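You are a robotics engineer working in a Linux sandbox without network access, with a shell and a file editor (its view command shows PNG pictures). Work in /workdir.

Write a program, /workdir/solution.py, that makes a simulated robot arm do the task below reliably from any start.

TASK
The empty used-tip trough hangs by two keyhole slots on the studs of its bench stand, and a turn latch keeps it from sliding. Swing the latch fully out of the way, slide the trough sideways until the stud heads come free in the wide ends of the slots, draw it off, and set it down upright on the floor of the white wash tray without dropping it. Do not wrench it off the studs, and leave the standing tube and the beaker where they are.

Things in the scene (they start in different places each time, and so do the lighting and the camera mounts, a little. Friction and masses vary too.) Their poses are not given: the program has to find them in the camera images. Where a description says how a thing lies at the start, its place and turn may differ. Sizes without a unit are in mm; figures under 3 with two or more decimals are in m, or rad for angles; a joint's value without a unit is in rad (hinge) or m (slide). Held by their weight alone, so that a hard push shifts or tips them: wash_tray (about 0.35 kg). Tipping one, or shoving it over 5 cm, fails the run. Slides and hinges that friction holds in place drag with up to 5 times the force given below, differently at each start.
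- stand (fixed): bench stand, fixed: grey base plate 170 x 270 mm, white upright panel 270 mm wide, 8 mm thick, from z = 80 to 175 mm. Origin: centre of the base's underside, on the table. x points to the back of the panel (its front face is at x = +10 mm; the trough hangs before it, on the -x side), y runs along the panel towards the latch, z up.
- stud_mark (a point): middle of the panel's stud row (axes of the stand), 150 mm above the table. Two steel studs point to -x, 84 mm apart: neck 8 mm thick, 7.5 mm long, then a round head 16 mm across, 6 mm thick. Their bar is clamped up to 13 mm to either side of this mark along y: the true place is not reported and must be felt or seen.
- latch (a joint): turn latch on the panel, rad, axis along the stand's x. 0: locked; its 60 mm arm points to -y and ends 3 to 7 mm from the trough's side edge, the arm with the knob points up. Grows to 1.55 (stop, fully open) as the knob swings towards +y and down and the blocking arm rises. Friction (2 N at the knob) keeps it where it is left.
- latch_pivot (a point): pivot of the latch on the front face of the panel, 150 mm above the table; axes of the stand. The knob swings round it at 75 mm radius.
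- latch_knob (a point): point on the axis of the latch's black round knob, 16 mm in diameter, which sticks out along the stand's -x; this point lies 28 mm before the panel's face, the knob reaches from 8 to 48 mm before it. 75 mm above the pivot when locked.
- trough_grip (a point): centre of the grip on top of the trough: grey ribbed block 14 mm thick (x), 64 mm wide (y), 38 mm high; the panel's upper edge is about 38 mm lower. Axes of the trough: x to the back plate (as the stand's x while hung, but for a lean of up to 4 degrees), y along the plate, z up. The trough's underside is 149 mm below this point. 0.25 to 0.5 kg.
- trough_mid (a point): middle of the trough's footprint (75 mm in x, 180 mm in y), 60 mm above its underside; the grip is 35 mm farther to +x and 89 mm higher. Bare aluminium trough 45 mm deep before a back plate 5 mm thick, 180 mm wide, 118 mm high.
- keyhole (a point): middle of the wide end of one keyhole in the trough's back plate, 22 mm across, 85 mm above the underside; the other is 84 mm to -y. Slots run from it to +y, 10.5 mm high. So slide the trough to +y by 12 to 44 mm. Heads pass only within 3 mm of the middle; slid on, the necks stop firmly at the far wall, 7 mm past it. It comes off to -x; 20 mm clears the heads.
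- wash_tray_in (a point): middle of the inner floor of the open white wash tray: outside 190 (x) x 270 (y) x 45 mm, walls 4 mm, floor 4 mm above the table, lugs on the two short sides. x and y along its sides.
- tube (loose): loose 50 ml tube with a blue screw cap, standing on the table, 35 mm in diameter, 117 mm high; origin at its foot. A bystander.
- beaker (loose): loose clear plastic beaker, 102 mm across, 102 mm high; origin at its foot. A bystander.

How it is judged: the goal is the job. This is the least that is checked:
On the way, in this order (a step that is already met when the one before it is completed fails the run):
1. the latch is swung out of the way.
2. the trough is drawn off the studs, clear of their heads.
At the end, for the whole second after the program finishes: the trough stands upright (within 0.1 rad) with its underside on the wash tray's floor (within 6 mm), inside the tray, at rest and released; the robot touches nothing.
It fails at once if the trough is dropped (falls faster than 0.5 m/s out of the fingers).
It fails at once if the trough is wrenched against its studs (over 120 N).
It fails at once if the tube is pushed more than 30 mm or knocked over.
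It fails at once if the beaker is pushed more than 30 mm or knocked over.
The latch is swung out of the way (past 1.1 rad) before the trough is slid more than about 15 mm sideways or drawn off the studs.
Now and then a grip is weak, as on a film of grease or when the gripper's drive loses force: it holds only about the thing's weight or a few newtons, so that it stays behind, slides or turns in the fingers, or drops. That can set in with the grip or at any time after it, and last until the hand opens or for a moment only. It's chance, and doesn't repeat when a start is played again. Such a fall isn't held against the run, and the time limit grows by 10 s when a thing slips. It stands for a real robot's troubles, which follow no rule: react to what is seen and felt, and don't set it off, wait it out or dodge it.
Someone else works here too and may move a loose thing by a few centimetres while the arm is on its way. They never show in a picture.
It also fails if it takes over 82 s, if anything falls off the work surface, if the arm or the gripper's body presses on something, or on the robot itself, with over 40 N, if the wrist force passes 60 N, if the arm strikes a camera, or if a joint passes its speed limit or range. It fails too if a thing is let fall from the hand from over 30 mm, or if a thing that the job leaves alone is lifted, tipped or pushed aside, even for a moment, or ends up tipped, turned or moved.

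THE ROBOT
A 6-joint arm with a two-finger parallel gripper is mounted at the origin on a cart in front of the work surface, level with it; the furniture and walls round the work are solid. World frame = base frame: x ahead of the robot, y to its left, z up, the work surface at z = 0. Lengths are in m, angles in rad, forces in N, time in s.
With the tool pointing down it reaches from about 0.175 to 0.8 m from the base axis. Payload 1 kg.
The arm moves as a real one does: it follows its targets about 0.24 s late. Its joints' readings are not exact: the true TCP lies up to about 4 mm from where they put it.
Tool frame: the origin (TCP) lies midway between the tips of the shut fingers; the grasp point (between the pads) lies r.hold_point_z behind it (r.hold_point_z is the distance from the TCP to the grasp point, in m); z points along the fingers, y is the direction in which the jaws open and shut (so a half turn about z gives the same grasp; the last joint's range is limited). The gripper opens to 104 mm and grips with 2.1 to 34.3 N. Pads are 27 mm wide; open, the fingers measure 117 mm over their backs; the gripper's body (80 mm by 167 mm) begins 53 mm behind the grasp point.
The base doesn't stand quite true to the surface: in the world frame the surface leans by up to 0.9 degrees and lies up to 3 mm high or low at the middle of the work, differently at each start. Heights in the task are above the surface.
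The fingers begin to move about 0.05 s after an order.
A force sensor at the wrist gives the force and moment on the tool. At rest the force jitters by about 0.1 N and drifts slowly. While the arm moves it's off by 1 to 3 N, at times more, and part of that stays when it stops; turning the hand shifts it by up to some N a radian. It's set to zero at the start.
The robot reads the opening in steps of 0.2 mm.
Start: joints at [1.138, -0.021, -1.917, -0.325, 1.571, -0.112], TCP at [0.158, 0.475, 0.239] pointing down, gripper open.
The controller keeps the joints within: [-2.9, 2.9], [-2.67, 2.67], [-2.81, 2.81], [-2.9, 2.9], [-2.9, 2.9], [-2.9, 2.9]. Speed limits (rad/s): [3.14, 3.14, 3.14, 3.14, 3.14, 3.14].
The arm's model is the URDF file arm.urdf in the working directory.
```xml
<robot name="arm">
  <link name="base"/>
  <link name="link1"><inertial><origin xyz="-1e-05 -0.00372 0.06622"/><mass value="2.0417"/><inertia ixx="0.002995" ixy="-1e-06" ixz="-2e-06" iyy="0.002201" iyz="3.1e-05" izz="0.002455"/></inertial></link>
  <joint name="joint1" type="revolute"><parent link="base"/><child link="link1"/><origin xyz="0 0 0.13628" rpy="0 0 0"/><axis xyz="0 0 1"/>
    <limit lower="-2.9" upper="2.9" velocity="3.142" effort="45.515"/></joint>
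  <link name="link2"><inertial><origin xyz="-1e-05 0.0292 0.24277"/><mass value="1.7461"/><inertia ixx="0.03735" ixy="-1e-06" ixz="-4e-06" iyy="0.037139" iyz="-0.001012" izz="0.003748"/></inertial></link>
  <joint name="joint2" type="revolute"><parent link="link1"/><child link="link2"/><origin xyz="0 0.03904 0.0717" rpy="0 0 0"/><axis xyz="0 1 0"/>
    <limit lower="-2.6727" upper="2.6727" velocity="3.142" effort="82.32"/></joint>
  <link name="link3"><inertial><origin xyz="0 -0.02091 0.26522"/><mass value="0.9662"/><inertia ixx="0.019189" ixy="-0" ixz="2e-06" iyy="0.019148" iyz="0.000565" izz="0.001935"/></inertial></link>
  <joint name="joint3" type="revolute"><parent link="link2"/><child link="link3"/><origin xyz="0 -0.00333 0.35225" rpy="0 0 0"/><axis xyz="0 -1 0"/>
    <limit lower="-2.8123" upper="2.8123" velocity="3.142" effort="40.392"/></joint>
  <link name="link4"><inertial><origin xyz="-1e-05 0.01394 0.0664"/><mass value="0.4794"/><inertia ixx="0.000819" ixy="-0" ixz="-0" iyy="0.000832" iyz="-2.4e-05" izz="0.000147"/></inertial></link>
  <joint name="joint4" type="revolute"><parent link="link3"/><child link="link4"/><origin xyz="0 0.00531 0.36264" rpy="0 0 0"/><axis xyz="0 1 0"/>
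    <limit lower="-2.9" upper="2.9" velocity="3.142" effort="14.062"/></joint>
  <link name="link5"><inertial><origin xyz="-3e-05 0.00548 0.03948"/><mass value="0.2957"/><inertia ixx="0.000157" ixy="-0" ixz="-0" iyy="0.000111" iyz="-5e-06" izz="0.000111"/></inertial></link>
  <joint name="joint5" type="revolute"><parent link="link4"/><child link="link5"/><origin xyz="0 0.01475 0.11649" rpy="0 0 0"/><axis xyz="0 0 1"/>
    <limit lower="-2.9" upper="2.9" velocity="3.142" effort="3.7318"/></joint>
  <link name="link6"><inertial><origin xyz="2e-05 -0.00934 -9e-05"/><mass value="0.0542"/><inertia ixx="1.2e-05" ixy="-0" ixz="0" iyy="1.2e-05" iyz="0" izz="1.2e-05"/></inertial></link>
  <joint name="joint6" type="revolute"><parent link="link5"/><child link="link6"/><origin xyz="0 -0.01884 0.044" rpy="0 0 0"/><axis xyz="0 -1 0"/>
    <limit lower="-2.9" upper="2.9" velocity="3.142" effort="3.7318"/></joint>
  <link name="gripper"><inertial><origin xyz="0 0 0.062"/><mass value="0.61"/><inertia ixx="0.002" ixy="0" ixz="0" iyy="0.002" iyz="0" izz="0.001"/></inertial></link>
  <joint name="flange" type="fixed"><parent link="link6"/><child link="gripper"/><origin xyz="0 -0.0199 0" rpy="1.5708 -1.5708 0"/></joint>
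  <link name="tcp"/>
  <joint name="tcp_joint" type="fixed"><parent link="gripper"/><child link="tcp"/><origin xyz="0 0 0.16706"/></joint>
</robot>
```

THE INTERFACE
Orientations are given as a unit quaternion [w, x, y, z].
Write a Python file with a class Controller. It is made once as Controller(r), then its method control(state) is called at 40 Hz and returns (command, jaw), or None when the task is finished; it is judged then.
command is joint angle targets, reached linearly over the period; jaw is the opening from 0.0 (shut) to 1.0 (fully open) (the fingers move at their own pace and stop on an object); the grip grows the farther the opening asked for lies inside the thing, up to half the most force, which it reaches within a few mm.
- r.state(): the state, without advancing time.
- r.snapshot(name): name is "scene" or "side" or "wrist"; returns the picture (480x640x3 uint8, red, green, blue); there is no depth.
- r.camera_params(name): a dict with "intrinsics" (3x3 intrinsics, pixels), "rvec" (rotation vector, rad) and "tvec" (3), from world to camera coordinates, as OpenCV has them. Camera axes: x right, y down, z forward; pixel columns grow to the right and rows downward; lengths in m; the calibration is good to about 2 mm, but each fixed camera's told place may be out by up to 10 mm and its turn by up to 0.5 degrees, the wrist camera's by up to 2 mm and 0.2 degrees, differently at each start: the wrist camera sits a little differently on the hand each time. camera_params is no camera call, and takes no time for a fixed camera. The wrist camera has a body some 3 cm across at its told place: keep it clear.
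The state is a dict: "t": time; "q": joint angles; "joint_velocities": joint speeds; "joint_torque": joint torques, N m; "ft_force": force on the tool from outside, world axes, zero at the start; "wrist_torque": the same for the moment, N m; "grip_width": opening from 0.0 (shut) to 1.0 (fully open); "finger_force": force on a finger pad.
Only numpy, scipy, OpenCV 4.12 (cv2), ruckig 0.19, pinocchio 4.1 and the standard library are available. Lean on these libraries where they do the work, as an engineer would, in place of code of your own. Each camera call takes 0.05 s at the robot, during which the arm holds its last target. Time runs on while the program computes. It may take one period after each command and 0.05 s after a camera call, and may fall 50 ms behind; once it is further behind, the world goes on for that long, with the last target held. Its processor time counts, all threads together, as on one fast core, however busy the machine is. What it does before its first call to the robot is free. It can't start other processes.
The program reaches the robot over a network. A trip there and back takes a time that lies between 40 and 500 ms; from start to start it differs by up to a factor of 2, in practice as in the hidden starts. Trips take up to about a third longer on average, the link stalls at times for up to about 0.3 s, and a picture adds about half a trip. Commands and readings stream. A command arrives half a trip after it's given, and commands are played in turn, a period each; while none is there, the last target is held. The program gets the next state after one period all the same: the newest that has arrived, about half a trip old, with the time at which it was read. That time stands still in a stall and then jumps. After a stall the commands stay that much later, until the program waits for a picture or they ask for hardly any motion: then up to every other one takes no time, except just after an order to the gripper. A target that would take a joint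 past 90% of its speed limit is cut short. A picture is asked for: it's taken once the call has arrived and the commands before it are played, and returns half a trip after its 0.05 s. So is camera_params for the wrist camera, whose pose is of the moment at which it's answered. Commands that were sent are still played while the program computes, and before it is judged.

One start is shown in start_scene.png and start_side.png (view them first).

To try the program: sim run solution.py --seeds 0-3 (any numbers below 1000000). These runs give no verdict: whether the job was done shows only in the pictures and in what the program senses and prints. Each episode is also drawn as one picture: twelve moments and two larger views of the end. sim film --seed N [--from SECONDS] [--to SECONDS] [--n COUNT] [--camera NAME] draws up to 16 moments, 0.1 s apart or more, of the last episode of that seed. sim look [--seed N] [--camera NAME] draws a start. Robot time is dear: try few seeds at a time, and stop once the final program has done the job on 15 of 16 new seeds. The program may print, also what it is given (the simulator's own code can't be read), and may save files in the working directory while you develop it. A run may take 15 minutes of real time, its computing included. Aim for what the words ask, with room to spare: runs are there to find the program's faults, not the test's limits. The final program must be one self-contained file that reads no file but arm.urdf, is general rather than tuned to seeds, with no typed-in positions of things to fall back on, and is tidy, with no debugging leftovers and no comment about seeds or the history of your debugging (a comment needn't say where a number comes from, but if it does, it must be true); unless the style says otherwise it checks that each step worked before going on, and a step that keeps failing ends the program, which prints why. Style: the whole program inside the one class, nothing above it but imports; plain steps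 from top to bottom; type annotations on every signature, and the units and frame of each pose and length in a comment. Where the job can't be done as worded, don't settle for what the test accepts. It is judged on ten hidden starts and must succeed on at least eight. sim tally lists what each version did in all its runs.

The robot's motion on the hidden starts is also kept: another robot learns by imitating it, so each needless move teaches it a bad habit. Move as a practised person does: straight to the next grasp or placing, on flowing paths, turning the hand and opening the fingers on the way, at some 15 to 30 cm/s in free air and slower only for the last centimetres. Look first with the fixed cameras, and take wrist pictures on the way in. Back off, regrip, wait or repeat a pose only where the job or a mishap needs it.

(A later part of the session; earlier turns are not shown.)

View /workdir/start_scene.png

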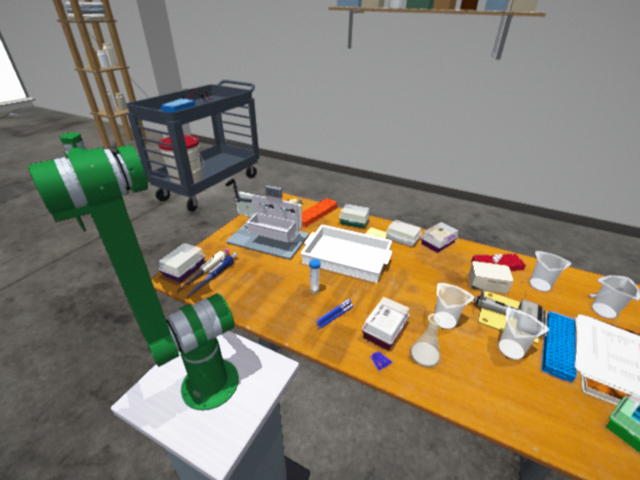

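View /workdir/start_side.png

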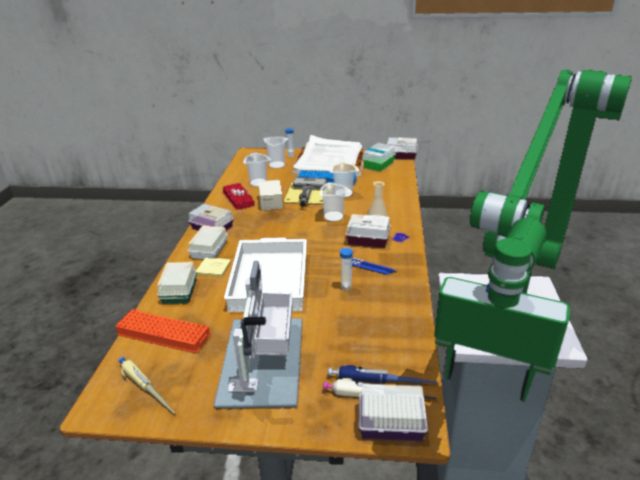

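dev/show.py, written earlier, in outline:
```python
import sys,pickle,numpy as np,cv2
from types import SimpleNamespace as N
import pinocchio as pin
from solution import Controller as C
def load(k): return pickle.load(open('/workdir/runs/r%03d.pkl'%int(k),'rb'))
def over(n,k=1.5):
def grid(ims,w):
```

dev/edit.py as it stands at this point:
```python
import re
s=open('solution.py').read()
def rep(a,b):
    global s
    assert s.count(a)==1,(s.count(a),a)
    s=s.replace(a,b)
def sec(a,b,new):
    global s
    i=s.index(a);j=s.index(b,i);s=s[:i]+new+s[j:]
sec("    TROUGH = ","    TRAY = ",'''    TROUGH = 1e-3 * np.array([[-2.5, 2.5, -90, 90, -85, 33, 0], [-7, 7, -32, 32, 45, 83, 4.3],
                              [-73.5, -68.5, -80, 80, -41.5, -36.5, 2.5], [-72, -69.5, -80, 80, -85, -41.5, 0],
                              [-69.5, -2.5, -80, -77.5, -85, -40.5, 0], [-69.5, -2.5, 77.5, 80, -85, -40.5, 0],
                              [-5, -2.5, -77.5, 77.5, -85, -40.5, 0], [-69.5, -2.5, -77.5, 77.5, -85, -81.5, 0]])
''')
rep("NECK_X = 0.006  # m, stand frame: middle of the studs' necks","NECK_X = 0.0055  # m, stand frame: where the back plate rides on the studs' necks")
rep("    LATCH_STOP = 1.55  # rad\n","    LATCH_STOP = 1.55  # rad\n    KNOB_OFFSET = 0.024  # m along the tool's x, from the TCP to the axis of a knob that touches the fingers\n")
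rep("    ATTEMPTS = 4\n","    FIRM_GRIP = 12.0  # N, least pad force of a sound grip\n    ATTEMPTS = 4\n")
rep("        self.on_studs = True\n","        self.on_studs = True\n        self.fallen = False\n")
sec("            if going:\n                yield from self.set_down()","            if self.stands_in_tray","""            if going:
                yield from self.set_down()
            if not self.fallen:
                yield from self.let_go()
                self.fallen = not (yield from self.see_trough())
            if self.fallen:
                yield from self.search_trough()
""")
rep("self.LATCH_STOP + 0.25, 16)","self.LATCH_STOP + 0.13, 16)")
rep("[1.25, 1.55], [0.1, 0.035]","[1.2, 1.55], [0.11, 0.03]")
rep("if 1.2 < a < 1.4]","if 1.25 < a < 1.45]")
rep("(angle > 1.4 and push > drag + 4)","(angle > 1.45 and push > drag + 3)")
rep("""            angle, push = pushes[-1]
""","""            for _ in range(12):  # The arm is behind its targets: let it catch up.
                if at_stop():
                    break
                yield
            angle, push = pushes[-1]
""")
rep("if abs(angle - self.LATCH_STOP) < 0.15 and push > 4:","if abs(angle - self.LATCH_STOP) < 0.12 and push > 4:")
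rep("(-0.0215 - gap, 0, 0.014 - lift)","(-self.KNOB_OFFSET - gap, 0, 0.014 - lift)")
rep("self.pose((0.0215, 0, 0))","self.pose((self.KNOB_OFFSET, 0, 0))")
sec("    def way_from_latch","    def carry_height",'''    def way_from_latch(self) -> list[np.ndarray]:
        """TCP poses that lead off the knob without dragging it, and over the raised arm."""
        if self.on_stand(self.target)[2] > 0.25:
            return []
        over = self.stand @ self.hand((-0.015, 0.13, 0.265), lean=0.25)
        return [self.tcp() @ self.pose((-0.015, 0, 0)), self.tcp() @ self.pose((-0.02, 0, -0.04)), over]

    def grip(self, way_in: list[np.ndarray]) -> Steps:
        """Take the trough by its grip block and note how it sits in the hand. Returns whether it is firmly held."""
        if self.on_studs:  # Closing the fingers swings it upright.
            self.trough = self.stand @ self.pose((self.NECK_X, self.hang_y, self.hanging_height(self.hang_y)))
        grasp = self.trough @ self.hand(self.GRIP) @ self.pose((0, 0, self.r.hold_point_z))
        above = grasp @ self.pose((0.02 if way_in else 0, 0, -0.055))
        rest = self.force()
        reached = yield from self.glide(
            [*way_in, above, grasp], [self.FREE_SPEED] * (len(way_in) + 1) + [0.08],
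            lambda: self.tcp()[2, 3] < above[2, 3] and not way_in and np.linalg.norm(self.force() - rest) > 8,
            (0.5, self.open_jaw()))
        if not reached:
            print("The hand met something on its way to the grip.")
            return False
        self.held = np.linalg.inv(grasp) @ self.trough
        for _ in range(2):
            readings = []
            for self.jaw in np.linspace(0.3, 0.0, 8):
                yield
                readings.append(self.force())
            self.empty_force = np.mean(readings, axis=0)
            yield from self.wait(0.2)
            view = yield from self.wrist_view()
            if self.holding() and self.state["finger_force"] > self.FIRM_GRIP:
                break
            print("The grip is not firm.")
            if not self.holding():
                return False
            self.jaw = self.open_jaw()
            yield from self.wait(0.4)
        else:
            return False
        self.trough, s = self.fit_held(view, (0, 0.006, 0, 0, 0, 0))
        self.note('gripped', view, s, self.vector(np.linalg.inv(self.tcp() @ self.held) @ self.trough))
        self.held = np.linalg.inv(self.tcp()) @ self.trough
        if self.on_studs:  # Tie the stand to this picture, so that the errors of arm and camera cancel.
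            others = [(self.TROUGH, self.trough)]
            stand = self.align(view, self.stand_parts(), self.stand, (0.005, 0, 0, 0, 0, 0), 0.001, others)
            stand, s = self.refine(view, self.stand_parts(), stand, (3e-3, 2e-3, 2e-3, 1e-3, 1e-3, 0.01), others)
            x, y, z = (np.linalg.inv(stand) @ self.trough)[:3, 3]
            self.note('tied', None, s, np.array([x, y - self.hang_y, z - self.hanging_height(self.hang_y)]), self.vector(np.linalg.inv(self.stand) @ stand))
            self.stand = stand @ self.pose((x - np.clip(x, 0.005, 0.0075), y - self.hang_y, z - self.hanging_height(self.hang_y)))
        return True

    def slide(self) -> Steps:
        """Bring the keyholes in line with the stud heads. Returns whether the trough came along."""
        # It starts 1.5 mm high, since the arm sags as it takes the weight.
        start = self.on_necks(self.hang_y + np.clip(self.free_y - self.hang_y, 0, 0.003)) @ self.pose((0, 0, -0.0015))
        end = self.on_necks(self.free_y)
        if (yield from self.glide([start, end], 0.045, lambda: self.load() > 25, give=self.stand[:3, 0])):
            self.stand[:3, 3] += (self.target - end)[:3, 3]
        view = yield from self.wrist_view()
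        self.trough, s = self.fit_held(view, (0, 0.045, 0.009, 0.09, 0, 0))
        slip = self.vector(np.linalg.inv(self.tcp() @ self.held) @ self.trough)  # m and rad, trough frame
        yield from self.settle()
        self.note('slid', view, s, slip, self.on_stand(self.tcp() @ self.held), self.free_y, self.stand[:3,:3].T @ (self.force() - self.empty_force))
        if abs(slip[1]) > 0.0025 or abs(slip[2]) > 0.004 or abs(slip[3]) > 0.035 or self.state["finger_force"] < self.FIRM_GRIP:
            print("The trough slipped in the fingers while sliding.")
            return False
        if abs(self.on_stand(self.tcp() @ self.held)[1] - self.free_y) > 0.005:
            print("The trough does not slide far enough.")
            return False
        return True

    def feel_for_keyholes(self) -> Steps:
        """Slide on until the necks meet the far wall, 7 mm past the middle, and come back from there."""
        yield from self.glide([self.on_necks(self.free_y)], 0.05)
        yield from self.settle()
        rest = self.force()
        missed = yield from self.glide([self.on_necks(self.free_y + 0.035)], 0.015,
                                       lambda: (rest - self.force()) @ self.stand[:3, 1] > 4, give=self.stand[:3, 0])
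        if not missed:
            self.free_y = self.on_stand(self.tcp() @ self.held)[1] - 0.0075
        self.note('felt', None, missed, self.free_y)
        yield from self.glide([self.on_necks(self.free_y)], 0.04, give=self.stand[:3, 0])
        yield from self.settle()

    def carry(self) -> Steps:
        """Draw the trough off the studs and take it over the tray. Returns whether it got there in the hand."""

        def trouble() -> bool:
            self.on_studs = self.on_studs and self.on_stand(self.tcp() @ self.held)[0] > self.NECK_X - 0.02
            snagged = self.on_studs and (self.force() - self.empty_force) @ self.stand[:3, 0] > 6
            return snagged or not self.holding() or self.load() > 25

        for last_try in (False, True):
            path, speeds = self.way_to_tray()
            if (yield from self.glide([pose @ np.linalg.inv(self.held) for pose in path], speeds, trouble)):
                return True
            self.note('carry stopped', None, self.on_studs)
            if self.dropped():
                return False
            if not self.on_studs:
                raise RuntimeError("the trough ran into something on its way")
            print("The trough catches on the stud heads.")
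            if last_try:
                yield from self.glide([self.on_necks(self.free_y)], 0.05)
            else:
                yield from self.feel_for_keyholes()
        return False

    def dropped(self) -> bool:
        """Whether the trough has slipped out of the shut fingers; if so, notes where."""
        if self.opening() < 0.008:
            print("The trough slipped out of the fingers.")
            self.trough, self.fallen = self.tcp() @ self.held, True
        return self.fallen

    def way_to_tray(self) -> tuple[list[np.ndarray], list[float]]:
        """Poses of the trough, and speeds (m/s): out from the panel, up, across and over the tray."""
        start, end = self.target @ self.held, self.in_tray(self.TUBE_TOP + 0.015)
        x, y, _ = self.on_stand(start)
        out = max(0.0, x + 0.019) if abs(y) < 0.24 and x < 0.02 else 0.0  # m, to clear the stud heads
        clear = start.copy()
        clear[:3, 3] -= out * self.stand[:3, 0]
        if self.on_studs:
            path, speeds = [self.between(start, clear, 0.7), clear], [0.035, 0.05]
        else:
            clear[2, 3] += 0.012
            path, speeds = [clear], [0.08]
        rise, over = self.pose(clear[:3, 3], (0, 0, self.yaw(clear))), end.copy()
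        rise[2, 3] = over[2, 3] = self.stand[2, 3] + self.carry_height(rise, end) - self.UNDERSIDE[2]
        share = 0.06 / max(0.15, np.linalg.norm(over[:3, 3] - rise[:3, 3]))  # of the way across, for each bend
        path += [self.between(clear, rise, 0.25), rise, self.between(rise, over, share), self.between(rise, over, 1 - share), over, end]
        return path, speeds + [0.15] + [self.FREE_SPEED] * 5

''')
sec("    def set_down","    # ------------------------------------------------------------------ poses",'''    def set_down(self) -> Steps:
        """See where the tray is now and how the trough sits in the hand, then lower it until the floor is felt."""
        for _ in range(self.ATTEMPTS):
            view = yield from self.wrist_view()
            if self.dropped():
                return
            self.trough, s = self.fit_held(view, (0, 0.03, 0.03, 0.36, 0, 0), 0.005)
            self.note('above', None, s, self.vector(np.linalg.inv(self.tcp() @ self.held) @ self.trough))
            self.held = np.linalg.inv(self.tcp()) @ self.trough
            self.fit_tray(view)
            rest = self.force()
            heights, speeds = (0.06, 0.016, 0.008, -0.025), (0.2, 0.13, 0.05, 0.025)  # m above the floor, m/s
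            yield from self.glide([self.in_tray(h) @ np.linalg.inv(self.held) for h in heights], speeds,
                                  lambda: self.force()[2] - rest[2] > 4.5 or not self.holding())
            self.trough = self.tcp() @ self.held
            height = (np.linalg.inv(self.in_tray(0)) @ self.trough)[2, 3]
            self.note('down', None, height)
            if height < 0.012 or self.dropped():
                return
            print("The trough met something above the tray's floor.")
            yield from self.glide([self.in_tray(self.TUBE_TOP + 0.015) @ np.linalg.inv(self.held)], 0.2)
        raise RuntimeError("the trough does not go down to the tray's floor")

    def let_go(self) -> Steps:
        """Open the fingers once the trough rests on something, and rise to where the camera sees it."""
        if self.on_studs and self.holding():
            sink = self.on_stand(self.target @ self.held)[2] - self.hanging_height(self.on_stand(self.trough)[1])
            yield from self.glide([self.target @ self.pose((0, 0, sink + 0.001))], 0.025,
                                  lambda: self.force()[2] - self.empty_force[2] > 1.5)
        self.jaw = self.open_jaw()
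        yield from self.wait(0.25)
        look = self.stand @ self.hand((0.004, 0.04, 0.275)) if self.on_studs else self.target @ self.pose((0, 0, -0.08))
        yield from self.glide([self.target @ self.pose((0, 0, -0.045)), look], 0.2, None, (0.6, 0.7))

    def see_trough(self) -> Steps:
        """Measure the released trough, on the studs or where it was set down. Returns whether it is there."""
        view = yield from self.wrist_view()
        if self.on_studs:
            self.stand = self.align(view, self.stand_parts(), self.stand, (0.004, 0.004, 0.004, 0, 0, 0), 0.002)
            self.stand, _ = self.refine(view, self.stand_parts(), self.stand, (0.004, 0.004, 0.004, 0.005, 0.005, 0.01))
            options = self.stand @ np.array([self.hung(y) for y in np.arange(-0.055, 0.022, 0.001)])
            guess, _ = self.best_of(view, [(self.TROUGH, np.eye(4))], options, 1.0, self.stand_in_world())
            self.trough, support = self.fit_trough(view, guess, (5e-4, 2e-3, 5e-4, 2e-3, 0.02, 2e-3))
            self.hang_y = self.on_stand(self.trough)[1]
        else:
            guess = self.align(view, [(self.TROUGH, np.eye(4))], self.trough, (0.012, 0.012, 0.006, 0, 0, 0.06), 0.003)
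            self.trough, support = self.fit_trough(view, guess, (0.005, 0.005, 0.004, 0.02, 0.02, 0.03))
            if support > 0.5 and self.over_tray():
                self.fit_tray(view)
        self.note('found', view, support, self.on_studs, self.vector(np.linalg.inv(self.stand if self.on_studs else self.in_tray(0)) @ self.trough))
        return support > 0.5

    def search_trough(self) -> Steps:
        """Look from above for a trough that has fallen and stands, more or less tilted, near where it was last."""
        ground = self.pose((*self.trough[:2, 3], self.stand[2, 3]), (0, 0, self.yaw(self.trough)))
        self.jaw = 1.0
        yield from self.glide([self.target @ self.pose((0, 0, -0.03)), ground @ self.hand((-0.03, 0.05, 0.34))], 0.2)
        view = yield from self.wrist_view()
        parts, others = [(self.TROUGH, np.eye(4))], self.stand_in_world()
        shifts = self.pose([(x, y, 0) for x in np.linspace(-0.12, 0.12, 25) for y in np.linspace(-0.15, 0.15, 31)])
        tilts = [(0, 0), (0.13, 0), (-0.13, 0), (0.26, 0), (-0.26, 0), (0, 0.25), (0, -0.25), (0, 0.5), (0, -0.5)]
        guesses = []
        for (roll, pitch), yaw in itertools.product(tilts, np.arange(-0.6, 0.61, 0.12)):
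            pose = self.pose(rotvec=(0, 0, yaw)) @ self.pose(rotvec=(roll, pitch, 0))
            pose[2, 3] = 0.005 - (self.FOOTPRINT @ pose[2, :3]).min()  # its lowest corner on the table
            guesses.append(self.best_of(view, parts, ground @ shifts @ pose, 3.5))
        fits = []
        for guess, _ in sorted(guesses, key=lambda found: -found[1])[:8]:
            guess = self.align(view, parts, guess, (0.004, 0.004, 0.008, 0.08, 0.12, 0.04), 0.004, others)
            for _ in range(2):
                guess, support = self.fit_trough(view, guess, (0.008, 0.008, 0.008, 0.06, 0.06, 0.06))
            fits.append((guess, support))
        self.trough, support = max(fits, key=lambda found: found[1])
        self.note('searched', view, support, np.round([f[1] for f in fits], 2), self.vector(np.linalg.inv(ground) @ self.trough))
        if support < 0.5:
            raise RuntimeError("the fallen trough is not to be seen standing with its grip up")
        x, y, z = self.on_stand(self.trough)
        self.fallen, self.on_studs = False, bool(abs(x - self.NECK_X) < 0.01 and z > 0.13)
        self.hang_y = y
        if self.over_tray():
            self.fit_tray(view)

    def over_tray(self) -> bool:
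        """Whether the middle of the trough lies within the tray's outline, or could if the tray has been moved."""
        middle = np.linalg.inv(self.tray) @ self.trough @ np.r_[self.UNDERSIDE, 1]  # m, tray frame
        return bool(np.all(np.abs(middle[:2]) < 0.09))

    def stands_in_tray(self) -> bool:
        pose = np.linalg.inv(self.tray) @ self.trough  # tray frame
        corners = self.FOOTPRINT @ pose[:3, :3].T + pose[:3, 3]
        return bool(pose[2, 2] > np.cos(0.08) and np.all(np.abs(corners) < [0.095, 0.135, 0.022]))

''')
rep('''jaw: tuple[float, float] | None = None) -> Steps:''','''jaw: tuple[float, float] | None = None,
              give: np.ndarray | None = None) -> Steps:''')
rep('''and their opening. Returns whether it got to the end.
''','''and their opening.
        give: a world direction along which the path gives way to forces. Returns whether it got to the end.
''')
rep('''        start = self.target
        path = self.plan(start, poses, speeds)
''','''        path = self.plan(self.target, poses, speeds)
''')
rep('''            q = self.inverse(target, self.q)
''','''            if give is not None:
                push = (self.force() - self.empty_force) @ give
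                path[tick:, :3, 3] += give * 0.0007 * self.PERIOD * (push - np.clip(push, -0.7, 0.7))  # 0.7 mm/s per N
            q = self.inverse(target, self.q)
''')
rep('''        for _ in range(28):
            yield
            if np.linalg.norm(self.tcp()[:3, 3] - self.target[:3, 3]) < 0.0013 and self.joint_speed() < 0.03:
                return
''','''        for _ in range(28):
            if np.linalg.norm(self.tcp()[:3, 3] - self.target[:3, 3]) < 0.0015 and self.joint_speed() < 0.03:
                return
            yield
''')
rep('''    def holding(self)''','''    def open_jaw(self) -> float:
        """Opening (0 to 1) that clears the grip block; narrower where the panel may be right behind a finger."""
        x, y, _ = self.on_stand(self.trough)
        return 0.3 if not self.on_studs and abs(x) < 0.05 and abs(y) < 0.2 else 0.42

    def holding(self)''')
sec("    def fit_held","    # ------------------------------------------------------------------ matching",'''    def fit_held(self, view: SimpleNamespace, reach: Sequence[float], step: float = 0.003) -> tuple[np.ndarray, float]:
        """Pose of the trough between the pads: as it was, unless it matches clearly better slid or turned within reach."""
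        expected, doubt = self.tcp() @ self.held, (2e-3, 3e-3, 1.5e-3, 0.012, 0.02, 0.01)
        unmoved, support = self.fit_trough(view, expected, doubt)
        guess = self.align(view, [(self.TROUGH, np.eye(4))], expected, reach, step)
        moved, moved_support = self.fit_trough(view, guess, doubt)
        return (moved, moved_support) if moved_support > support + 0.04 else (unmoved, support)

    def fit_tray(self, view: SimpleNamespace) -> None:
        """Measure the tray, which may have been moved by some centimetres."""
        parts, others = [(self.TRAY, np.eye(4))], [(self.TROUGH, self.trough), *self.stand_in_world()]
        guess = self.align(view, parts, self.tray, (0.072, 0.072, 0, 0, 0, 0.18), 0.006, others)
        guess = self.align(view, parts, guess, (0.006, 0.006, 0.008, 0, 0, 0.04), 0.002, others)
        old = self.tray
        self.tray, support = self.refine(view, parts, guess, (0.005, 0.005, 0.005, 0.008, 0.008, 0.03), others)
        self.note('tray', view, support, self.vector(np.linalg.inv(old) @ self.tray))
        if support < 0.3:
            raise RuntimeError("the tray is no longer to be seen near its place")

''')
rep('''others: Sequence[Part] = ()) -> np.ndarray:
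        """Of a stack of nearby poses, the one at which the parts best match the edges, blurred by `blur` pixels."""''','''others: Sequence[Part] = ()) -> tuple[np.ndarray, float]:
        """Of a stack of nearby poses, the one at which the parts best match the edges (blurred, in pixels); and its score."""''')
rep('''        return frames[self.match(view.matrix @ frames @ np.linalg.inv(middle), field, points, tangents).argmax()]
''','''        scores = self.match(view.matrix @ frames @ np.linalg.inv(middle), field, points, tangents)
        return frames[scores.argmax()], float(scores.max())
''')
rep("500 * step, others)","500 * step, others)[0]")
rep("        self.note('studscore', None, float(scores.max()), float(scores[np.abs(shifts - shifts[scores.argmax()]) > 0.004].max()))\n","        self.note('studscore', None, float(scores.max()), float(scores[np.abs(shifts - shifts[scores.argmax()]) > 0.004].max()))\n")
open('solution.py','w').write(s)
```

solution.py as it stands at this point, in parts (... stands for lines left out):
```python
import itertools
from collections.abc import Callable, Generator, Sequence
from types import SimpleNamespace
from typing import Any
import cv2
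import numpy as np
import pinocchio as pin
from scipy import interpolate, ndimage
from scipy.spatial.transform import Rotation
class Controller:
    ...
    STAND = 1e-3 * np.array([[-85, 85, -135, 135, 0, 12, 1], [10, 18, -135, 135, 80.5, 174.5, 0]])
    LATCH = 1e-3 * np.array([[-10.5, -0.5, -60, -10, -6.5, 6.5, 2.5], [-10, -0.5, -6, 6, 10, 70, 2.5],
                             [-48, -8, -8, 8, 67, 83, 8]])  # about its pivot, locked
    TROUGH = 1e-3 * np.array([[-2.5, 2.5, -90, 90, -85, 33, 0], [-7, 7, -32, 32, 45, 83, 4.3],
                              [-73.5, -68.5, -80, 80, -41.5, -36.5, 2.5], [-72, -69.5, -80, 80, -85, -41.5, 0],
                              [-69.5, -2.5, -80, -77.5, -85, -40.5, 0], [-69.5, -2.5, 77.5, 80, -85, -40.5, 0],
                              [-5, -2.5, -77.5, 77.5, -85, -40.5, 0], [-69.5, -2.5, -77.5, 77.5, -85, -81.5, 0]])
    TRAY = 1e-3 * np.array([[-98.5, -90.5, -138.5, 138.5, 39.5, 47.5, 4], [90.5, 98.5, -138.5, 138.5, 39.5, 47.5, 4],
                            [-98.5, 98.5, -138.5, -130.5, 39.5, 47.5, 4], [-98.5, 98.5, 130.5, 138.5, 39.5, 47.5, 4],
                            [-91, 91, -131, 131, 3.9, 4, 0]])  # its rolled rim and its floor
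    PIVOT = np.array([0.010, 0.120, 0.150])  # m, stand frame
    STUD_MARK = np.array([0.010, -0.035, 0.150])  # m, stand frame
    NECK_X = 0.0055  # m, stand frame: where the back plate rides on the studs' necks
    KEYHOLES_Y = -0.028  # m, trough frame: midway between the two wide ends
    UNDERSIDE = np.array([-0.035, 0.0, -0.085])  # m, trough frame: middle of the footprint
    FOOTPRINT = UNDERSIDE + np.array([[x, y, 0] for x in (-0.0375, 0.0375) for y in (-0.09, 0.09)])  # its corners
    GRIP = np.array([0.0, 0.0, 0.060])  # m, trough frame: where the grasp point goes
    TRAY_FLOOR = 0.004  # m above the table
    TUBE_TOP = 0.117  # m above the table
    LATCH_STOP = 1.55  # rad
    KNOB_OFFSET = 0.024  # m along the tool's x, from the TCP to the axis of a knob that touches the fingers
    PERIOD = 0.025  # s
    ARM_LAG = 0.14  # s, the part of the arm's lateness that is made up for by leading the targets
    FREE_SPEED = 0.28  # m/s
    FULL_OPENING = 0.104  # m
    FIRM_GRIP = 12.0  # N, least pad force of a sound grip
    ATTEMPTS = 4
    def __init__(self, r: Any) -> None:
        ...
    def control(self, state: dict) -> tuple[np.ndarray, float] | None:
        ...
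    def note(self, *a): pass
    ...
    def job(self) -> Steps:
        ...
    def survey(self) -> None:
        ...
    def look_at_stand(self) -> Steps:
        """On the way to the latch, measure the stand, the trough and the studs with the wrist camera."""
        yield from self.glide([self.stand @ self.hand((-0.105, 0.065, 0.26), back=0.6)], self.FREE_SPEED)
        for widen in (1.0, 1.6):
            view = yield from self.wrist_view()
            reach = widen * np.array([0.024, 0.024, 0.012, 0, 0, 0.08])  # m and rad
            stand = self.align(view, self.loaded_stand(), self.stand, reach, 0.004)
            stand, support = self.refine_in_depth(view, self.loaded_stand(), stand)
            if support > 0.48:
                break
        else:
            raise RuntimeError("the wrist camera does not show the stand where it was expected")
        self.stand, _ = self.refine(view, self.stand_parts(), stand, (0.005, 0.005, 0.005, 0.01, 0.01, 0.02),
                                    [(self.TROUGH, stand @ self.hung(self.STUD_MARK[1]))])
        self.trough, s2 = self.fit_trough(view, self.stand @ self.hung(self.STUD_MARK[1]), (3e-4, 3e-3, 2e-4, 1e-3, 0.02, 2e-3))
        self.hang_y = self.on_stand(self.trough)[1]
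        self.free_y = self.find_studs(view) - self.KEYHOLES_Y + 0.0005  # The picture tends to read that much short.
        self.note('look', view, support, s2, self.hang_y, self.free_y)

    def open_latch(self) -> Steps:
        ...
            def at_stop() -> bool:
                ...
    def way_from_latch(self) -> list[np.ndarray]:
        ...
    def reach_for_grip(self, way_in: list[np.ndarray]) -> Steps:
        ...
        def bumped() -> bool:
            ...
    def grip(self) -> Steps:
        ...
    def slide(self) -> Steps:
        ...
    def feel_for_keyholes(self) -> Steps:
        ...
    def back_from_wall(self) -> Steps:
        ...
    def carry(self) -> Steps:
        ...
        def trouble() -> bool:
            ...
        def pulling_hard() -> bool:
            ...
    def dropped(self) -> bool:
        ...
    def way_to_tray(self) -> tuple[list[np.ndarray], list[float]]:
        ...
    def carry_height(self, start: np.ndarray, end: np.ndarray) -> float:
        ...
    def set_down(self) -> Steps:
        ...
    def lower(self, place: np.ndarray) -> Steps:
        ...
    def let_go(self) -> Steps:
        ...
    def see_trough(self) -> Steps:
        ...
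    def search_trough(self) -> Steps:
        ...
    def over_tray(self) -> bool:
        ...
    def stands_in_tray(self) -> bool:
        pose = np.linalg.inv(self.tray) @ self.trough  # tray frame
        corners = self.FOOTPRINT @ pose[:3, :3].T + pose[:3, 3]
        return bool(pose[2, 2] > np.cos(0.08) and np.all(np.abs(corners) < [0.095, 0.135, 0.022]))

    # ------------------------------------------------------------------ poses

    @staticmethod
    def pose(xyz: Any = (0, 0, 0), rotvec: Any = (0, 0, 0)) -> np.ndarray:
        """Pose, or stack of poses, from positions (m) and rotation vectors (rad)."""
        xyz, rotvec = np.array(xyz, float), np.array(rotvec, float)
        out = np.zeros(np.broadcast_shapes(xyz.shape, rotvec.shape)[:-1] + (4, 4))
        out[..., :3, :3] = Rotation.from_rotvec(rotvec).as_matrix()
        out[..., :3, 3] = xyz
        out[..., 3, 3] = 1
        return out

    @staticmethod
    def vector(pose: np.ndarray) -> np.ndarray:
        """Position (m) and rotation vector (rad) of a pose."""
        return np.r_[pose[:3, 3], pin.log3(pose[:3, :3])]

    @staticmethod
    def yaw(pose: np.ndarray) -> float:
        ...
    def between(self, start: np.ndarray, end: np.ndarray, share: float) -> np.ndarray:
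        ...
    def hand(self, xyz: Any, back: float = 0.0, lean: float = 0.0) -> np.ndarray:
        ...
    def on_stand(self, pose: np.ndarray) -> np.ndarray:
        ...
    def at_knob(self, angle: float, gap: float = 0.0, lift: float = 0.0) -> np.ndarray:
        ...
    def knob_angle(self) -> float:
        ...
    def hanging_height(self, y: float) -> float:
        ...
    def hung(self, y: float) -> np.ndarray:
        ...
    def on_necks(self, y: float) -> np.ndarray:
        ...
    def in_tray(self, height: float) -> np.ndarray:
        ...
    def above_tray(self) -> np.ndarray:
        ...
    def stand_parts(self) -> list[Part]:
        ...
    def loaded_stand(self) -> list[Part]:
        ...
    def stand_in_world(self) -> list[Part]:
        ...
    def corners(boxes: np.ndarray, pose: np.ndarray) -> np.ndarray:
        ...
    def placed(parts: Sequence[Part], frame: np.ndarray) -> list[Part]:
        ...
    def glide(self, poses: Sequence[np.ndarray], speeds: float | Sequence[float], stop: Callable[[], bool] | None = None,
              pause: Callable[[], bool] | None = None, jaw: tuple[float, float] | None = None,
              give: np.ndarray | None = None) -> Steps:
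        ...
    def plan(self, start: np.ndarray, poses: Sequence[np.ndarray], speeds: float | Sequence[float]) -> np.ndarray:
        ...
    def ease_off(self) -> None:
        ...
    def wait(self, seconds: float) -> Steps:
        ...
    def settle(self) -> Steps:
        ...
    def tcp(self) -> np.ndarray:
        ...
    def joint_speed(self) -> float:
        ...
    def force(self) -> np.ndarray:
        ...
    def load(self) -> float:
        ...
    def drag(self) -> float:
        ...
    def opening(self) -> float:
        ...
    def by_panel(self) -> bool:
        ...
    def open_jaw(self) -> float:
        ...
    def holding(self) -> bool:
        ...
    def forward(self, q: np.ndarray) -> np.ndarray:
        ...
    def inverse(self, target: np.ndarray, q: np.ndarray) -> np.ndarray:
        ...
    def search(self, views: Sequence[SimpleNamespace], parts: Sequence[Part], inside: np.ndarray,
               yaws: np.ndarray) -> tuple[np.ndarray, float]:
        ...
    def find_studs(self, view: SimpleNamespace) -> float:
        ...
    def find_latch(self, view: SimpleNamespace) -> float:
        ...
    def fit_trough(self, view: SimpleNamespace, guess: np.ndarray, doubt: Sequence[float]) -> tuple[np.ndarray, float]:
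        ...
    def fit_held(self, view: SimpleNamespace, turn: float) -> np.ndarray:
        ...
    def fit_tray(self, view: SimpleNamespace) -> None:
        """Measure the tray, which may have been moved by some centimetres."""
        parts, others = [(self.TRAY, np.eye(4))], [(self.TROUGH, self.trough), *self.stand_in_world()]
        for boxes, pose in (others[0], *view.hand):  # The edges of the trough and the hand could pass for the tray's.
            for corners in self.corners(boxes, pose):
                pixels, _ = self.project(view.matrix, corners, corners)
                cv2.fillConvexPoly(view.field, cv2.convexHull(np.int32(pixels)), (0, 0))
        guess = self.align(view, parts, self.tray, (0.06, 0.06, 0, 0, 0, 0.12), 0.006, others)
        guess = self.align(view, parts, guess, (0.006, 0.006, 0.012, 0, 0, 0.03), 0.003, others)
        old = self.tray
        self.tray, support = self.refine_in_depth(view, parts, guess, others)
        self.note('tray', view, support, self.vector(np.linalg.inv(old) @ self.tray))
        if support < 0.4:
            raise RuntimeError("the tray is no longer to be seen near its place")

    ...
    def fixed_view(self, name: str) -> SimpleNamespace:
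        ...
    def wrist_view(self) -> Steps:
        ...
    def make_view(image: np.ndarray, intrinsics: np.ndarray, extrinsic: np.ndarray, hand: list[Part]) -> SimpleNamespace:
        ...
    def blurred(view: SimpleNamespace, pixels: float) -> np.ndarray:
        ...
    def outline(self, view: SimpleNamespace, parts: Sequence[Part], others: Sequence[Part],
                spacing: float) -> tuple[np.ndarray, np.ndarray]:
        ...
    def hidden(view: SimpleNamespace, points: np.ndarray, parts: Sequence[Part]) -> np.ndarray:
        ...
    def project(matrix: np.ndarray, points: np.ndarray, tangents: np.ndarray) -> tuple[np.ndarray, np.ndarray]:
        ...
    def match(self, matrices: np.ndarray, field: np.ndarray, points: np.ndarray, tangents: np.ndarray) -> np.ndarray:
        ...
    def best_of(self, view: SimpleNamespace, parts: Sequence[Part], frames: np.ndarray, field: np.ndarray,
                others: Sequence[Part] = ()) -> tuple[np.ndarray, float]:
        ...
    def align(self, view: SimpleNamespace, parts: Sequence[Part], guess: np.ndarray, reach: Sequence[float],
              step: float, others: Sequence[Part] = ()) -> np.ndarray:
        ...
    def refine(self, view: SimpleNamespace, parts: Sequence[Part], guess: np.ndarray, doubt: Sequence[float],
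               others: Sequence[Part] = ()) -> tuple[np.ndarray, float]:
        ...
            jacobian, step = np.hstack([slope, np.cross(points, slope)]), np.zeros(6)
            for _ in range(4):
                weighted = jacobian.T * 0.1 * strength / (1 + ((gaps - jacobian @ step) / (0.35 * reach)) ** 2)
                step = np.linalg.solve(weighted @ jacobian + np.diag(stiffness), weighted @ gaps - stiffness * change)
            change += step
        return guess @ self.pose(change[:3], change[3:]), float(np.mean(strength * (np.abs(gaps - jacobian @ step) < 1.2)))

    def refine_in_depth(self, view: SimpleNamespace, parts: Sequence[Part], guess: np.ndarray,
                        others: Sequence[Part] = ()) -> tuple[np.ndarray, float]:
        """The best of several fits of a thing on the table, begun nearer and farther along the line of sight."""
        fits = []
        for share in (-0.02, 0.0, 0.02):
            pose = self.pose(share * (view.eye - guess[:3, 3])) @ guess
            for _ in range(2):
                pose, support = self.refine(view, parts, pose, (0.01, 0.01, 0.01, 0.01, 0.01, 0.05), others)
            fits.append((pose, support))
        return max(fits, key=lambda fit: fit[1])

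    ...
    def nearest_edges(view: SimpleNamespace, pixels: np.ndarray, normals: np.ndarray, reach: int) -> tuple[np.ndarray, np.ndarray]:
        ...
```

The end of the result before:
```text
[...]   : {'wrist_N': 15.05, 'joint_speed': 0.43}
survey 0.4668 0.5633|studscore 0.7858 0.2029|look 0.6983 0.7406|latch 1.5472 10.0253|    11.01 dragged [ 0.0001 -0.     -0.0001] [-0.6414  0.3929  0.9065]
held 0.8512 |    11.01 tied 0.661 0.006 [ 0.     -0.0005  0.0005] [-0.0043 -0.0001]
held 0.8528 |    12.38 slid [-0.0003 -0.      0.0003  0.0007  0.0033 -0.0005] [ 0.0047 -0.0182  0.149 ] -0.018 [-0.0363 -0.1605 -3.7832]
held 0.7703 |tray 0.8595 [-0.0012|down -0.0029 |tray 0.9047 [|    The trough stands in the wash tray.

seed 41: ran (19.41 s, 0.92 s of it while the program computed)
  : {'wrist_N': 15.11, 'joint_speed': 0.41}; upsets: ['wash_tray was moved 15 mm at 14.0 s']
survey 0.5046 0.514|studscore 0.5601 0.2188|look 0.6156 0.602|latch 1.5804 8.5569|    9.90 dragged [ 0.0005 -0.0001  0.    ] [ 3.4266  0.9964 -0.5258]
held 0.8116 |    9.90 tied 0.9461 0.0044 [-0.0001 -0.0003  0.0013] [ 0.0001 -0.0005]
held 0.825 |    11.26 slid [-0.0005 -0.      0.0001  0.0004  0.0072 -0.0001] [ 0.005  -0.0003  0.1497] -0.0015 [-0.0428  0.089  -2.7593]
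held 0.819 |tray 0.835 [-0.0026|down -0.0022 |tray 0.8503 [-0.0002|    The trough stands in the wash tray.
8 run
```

```bash
cd /workdir; awk '/^seed 36: ran/,/saved/' dev/out.txt | tail -9; k=$(awk '/^seed 36: ran/,/saved/' dev/out.txt | tail -1 | awk '{print $2}'); python3 dev/show.py log $k 15.6 17.6 3; python3 dev/show.py pic $k tray
```

View /workdir/pics/s.png

```text
    11.54 slid [ 0.     -0.      0.0002 -0.0007 -0.0008  0.0004] [ 0.005  -0.0124  0.1494] -0.013 [ 0.1943 -0.1252 -3.7359]
    14.97 held 0.9044
    14.97 above [-0.     -0.      0.0004  0.0023 -0.0031 -0.0012]
    14.97 tray 0.8819 [-0.0023  0.0088 -0.0092  0.0078  0.0026  0.013 ]
    16.58 down 0.011
    18.00 tray 0.8789 [-0.0007 -0.009   0.0008 -0.0029 -0.0075  0.0013]
    18.00 found 0.8975 False [ 0.0041  0.0066  0.0111  0.0011  0.0139 -0.0028]
    The trough stands in the wash tray.
    saved 44
15.63 [  43.3 -313.8  211.5] [  42.7 -299.9  245.7] F [-0.3 -0.  -2.8] M [-1.5 -3.  -0. ] 0.00 13.9 17.1
15.71 [  43.7 -317.5  198.8] [  42.9 -305.3  232.6] F [ 0.2 -0.7 -3.2] M [-1.  -5.  -0.2] 0.00 13.9 17.1
15.78 [  44.  -320.2  186.7] [  43.  -310.8  219.2] F [ 0.3  1.  -2.4] M [ 3.1 -6.7  0.4] 0.00 13.9 17.1
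15.86 [  44.1 -321.9  175.3] [  42.9 -316.4  206.2] F [ 0.2  0.7 -2.7] M [-3.4 -7.  -0.9] 0.00 13.9 17.1
15.93 [  44.2 -322.1  164.8] [  43.  -320.   193.9] F [ 1.6  1.2 -3.9] M [-2.  -6.8  1.4] 0.00 13.9 17.1
16.01 [  44.2 -322.   155.5] [  43.5 -321.6  182.4] F [ 1.7  1.6 -3.3] M [ 4.4 -9.2 -0.7] 0.00 13.9 17.1
16.08 [  44.2 -321.9  147.6] [  43.5 -322.9  171.5] F [ 1.4  0.3 -4.3] M [-4.2 -6.8  0.2] 0.00 13.9 17.1
16.15 [  44.2 -321.8  141.1] [  43.6 -323.   162.6] F [ 0.9 -0.1 -3.3] M [ 0.7 -6.6  0.8] 0.00 13.9 17.1
16.23 [  44.2 -321.8  136.1] [  43.5 -322.9  152.7] F [ 0.3  0.2 -3.8] M [-1.5 -4.1  0.8] 0.00 13.9 17.1
16.31 [  44.2 -321.7  132.5] [  43.6 -322.9  145.3] F [ 0.1  0.8 -3.7] M [ 3.7 -6.6 -1. ] 0.00 13.9 17.1
16.38 [  44.2 -321.7  129.5] [  43.7 -322.9  139.5] F [ 0.3 -0.1 -3.1] M [ 0.1 -5.6 -0.4] 0.00 13.9 17.1
16.46 [  44.2 -321.7  126.7] [  44.5 -323.2  136.4] F [-0.6 -0.1  0.5] M [10.4 32.5 -0.7] 0.00 13.9 17.2
16.53 [  45.  -323.2  136.4] [  46.5 -323.4  136.3] F [-2.3  1.2  8.4] M [29.  97.1 -2.7] 0.00 14.1 17.3
16.59 [  45.  -323.2  136.4] [  47.8 -323.8  136.2] F [-2.3  1.6 11.4] M [30.7 98.4 -2.5] 0.42 14.1 17.3
16.68 [  45.  -323.2  136.4] [  48.1 -323.9  136.2] F [-2.2  1.3 10.7] M [29.2 98.7 -1.7] 0.42 14.1 17.3
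16.76 [  45.  -323.2  136.4] [  46.6 -323.   134.5] F [ 0.6  1.2 -1.6] M [1.7 2.9 0.8] 0.42 18.8 0.0
16.83 [  45.  -323.2  136.4] [  45.7 -323.3  133.9] F [0.5 0.1 0.1] M [-0.6 -1.2  0.7] 0.42 35.4 0.0
16.90 [  45.  -323.2  136.8] [  45.  -323.4  133.4] F [ 0.7  0.1 -0.1] M [-0.7  0.8 -0.4] 0.42 41.6 0.0
16.98 [  45.  -323.2  139.2] [  44.3 -324.   133.5] F [ 0.7 -0.1  0.1] M [-0.1  1.  -0.9] 0.42 43.3 0.0
17.06 [  45.  -323.2  145.1] [  44.2 -323.3  134. ] F [ 0.6  0.2 -0. ] M [-1.1  0.9  1.1] 0.42 43.6 0.0
17.13 [  44.9 -323.2  155. ] [  44.1 -323.1  135.6] F [ 0.3 -0.2 -0.8] M [ 1.7 -0.9 -0.7] 0.42 43.6 0.0
17.21 [  44.9 -323.1  168.1] [  44.1 -323.1  139.8] F [ 0.5  0.9 -1.2] M [ 1.4  1.4 -0.5] 0.42 43.7 0.0
17.28 [  44.9 -323.1  182.6] [  44.3 -323.1  147.5] F [ 0.3  0.5 -0.2] M [ 0.7  0.1 -0.1] 0.42 43.7 0.0
17.36 [  44.9 -323.1  196.1] [  44.6 -323.1  158.6] F [ 0.6  0.5 -0.4] M [ 0.2 -0.8  0.3] 0.42 43.7 0.0
17.43 [  44.9 -323.1  206.5] [  44.8 -323.1  172. ] F [-0.1  0.6  0. ] M [-0.  -0.2  0.2] 0.70 43.7 0.0
17.51 [  44.8 -323.1  212.9] [  45.1 -323.2  186.1] F [0.3 0.5 1.6] M [ 1.2 -0.9  0.8] 0.70 43.7 0.0
17.58 [  44.8 -323.1  215.7] [  45.4 -323.3  198.6] F [0.1 0.2 0.1] M [-0.4  0.3  0.6] 0.70 53.4 0.0
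```

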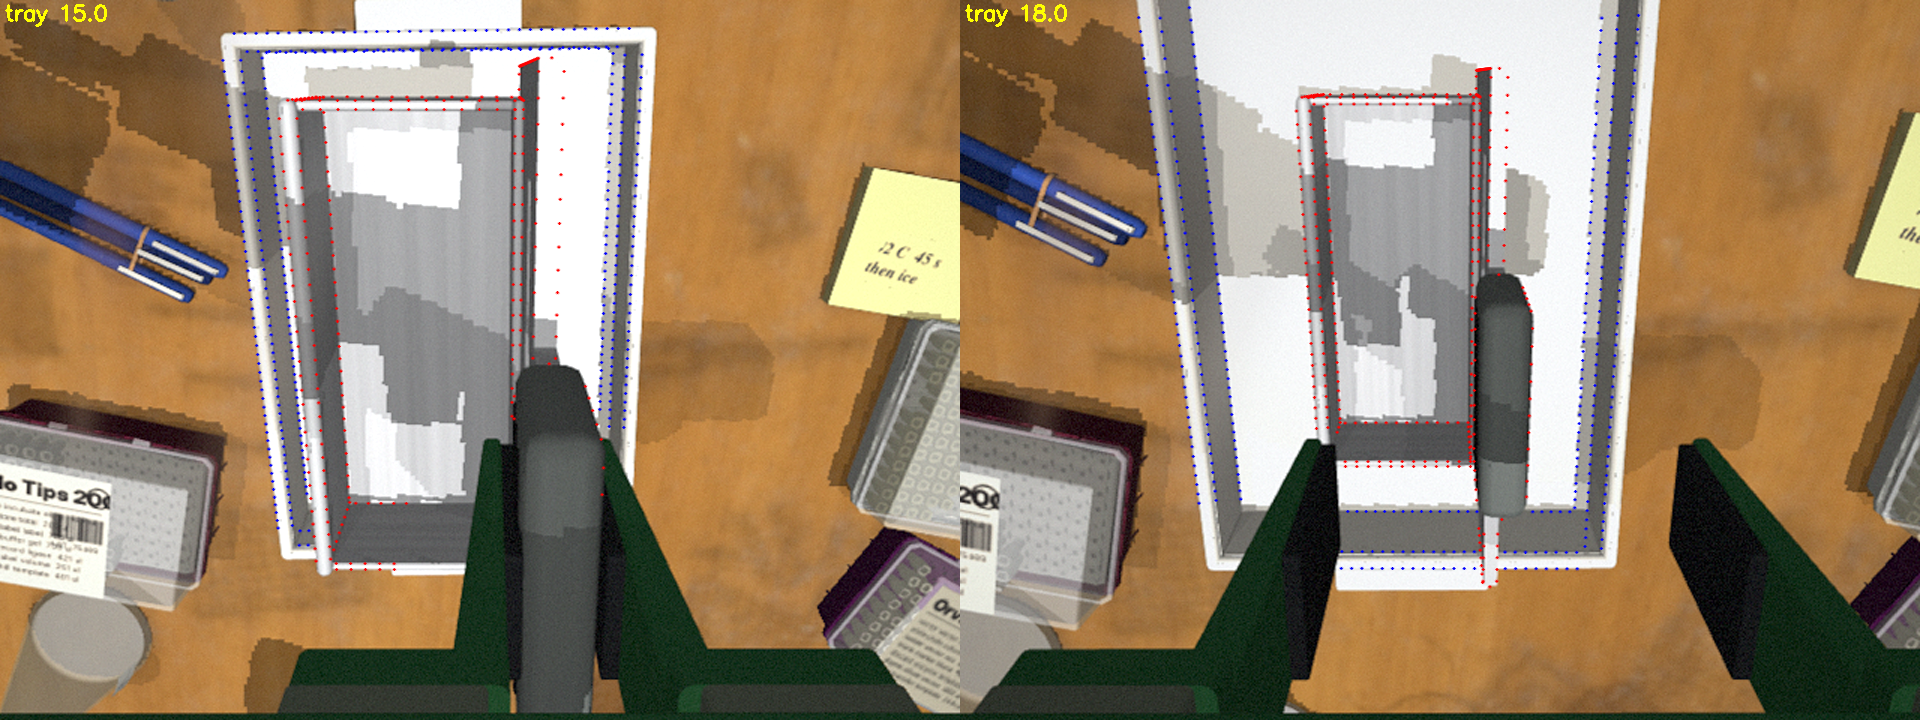

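```bash
cd /workdir; cat > dev/tr.py <<'E'
import sys,glob,time;sys.path.insert(0,'dev')
from show import *
cv2.setNumThreads(1);c.note=lambda*a:None
np.set_printoptions(precision=1,suppress=True,linewidth=220)
for k in list(range(15,23))+[24,25,26]+list(range(32,52)):
    log,notes,*_=load(k);n=[n for n in notes if n['name']=='tray'][0];v=mkview(n);c.latch_angle=1.55;c.stand=n['stand'];c.trough=n['trough']
    look=[m for m in notes if m['name']=='look'][0];dn=[m for m in notes if m['name']=='down'][0];zt=(dn['trough']@np.r_[c.UNDERSIDE,1])[2]-.004
    g=look['tray'].copy();x,y,z=c.on_stand(g);zp=(c.stand@[x,y,0,1])[2];res=[]
    for z0 in(0,c.stand[2,3],zp):
        c.tray=g.copy();c.tray[2,3]=z0;c.fit_tray(mkview(n));res.append(c.tray[2,3]-zt)
    parts=[(c.TRAY,np.eye(4))];oth=[(c.TROUGH,c.trough)];f=[]
    for sh in(-.04,-.02,0,.02,.04):
        p=c.pose(sh*(v.eye-c.tray[:3,3]))@c.tray
        for _ in range(2):p,s=c.refine(v,parts,p,(.01,.01,.01,.01,.01,.05),oth)
        f.append(((p[2,3]-zt)*1e3,s*100))
    print(k,'stand,plane-true',np.array([c.stand[2,3]-zt,zp-zt])*1e3,'fits',np.array(res)*1e3,*np.round(f).astype(int))
E
OMP_NUM_THREADS=1 python3 dev/tr.py
```

```text
15 stand,plane-true [ 1.6 -1.8] fits [2.3 2.3 2.3] [-9 73] [ 2 87] [ 2 87] [ 2 87] [ 3 72]
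16 stand,plane-true [-3.7 -1.4] fits [2. 2. 2.] [-9 68] [ 2 87] [ 2 87] [ 2 77] [ 2 78]
17 stand,plane-true [ 2.7 -1.2] fits [2.2 2.2 2.2] [-9 74] [ 2 94] [ 2 94] [ 3 86] [ 3 80]
18 stand,plane-true [-2.  -2.3] fits [1.5 1.5 1.5] [-29  45] [ 2 81] [ 2 81] [ 2 74] [ 2 74]
19 stand,plane-true [ 3.3 -0.9] fits [2.1 2.1 2.1] [-22  45] [ 2 89] [ 2 90] [ 2 89] [17 71]
20 stand,plane-true [ 1.9 -2.3] fits [-11.9 -11.9 -11.9] [-42  52] [-12  88] [-12  88] [-12  78] [ 3 79]
21 stand,plane-true [-2.1 -1.2] fits [2. 2. 2.] [-21  59] [ 2 82] [ 2 82] [ 2 82] [17 69]
22 stand,plane-true [2.5 2.6] fits [6.4 6.4 6.4] [-19  52] [ 6 82] [ 6 83] [ 6 82] [ 6 74]
24 stand,plane-true [-7.6 -6.4] fits [3.5 3.5 3.5] [-23  54] [ 4 78] [ 4 76] [ 4 74] [22 49]
25 stand,plane-true [4.8 0.3] fits [2.3 2.3 2.3] [ 2 70] [ 2 74] [ 2 74] [ 2 74] [ 2 64]
26 stand,plane-true [ 1.2 -2.6] fits [1.7 1.7 1.7] [-30  73] [ 2 87] [ 2 87] [ 2 87] [ 2 80]
32 stand,plane-true [-2.6  0.2] fits [2.2 2.2 2.2] [-29  74] [ 2 88] [ 2 88] [ 2 88] [ 2 80]
33 stand,plane-true [-2.1  0.3] fits [2.2 2.2 2.2] [-19  49] [ 2 86] [ 2 85] [ 2 84] [ 2 80]
34 stand,plane-true [-3.5 -1.4] fits [2.2 2.2 2.2] [-11  40] [ 2 89] [ 2 89] [ 3 87] [ 4 69]
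35 stand,plane-true [-3.2 -4.1] fits [1.7 1.7 1.7] [-6 73] [ 2 91] [ 2 92] [ 2 92] [ 2 88]
36 stand,plane-true [-9.5  0.6] fits [1.8 1.8 1.8] [-24  49] [ 2 91] [ 2 91] [ 2 91] [17 73]
37 stand,plane-true [-6.1 -3. ] fits [2. 2. 2.] [-7 74] [ 2 92] [ 2 92] [ 2 92] [16 71]
38 stand,plane-true [-1.3  0.4] fits [1.8 1.8 1.8] [-22  54] [ 2 91] [ 2 91] [ 2 91] [ 2 81]
39 stand,plane-true [-1.  -1.4] fits [1.4 1.4 1.4] [-26  54] [ 1 88] [ 1 88] [ 1 85] [ 1 80]
40 stand,plane-true [ 0.8 -0.2] fits [2.2 2.2 2.2] [-30  56] [ 2 95] [ 2 95] [ 2 95] [ 2 78]
41 stand,plane-true [-2.1 -5.6] fits [2. 2. 2.] [-30  55] [ 2 95] [ 2 95] [ 2 87] [ 2 80]
42 stand,plane-true [-1.1  0.5] fits [1.9 1.9 1.9] [-22  58] [ 2 88] [ 2 88] [ 2 88] [ 2 82]
43 stand,plane-true [-4.5 -6. ] fits [1.8 1.8 1.8] [-6 73] [ 2 89] [ 2 89] [ 3 83] [15 75]
44 stand,plane-true [-0.8  0.4] fits [-10.6 -10.5 -10.6] [-26  56] [-11  87] [-11  88] [-10  87] [ 3 88]
45 stand,plane-true [1.  0.5] fits [2.6 2.6 2.5] [-23  58] [ 3 86] [ 3 86] [ 3 87] [ 2 77]
46 stand,plane-true [-0.7 -0.9] fits [2.3 2.3 2.3] [-23  52] [ 2 92] [ 2 91] [ 2 91] [ 2 91]
47 stand,plane-true [7.9 1. ] fits [2.6 2.6 2.6] [-28  58] [ 3 92] [ 3 92] [ 3 92] [18 78]
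48 stand,plane-true [-4.3 -0.1] fits [2.3 2.3 2.3] [-23  67] [ 2 87] [ 2 87] [ 2 87] [ 3 85]
49 stand,plane-true [-7.1  1. ] fits [2.5 2.6 2.5] [-23  46] [ 2 80] [ 3 83] [ 3 83] [ 6 56]
50 stand,plane-true [-8.  -4.5] fits [0.3 0.3 0.3] [-15  68] [ 0 92] [ 0 92] [ 0 92] [12 67]
51 stand,plane-true [ 2.9 -2.1] fits [3.3 3.3 3.3] [-22  54] [ 3 85] [ 3 85] [ 3 85] [17 69]
```

```bash
cd /workdir; python3 - <<'E'
exec(open('dev/ed.py').read())
rep("(0.006, 0.006, 0.012, 0, 0, 0.03), 0.003, others)","(0.006, 0.006, 0.004, 0, 0, 0.04), 0.002, others)")
rep("self.refine_in_depth(view, parts, guess, others)","self.refine(view, parts, guess, (0.005, 0.005, 0.005, 0.008, 0.008, 0.03), others)")
rep("""        self.note('look',""","""        self.tray[2, 3] -= self.on_stand(self.tray)[2] - 0.003  # The tray stands on the same surface.
        self.note('look',""".replace(" - 0.003",""))
sec("    def refine_in_depth","    @staticmethod\n    def nearest_edges",'''    def refine_in_depth(self, view: SimpleNamespace, parts: Sequence[Part], guess: np.ndarray) -> tuple[np.ndarray, float]:
        """The best of several fits of a thing on the table, begun nearer and farther along the line of sight."""
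        fits = []
        for share in (-0.02, 0.0, 0.02):
            pose = self.pose(share * (view.eye - guess[:3, 3])) @ guess
            for _ in range(2):
                pose, support = self.refine(view, parts, pose, (0.01, 0.01, 0.01, 0.01, 0.01, 0.05))
            fits.append((pose, support))
        return max(fits, key=lambda fit: fit[1])

''')
save()
t=open('dev/tr.py').read()
t=t[:t.index("    for z0")]+"""    S=look['stand'];zp=g[2,3]-(np.linalg.inv(S)@g)[2,3];c.note=lambda n,v,s,d:res.append(s/10)
    for z0 in(zp,zp+.003):
        c.tray=g.copy();c.tray[2,3]=z0;c.fit_tray(mkview(n));res.append(c.tray[2,3]-zt)
    print(k,'%.1f'%((zp-zt)*1e3),np.array(res)*1e3,end=' | ')
"""
open('dev/tr2.py','w').write(t)
E
OMP_NUM_THREADS=1 python3 dev/tr2.py
```

```text
15 -3.8 [86.7  2.2 86.7  2.3] | 16 -3.0 [86.6  1.9 86.6  1.9] | 17 -3.1 [93.7  2.1 93.9  2.2] | 18 -1.0 [81.1  1.5 81.   1.5] | 19 -3.9 [89.   2.  89.   2.1] | 20 -3.7 [89.1  2.6 89.1  2.7] | 21 -2.8 [84.1  1.9 84.3  1.9] | 22 2.5 [83.7  6.5 82.9  6.5] | 24 -4.7 [68.9 -7.3 75.3  3.6] | 25 -1.3 [72.   2.1 71.6  2.1] | 26 -3.4 [86.9  1.7 87.2  1.7] | 32 -1.9 [87.3  2.2 87.6  2.2] | 33 -1.8 [84.7  2.2 84.3  2.2] | 34 1.4 [86.4  2.6 86.2  2.6] | 35 -7.3 [72.  -9.2 88.7  1.5] | 36 -0.7 [91.1  1.8 91.2  1.8] | 37 -4.1 [80.9 -7.7 92.1  1.9] | 38 -1.4 [90.6  1.6 90.8  1.6] | 39 -1.9 [87.8  1.5 87.6  1.5] | 40 -0.5 [94.9  2.3 94.9  2.2] | 41 -6.8 [ 82.4 -11.5  94.6   2. ] | 42 -1.2 [88.2  1.8 88.2  1.8] | 43 -6.8 [88.8  1.6 87.2  1.7] | 44 -0.9 [91.6  2.8 91.6  2.8] | 45 -0.1 [86.7  2.5 86.9  2.5] | 46 -1.1 [89.8  2.3 89.7  2.3] | 47 1.0 [90.7  2.6 90.8  2.6] | 48 -1.4 [87.8  2.4 87.9  2.4] | 49 -0.2 [81.6  2.4 73.4  2.3] | 50 -4.6 [91.4  0.1 91.4  0.1] | 51 -2.7 [84.2  3.5 84.1  3.5] |
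```

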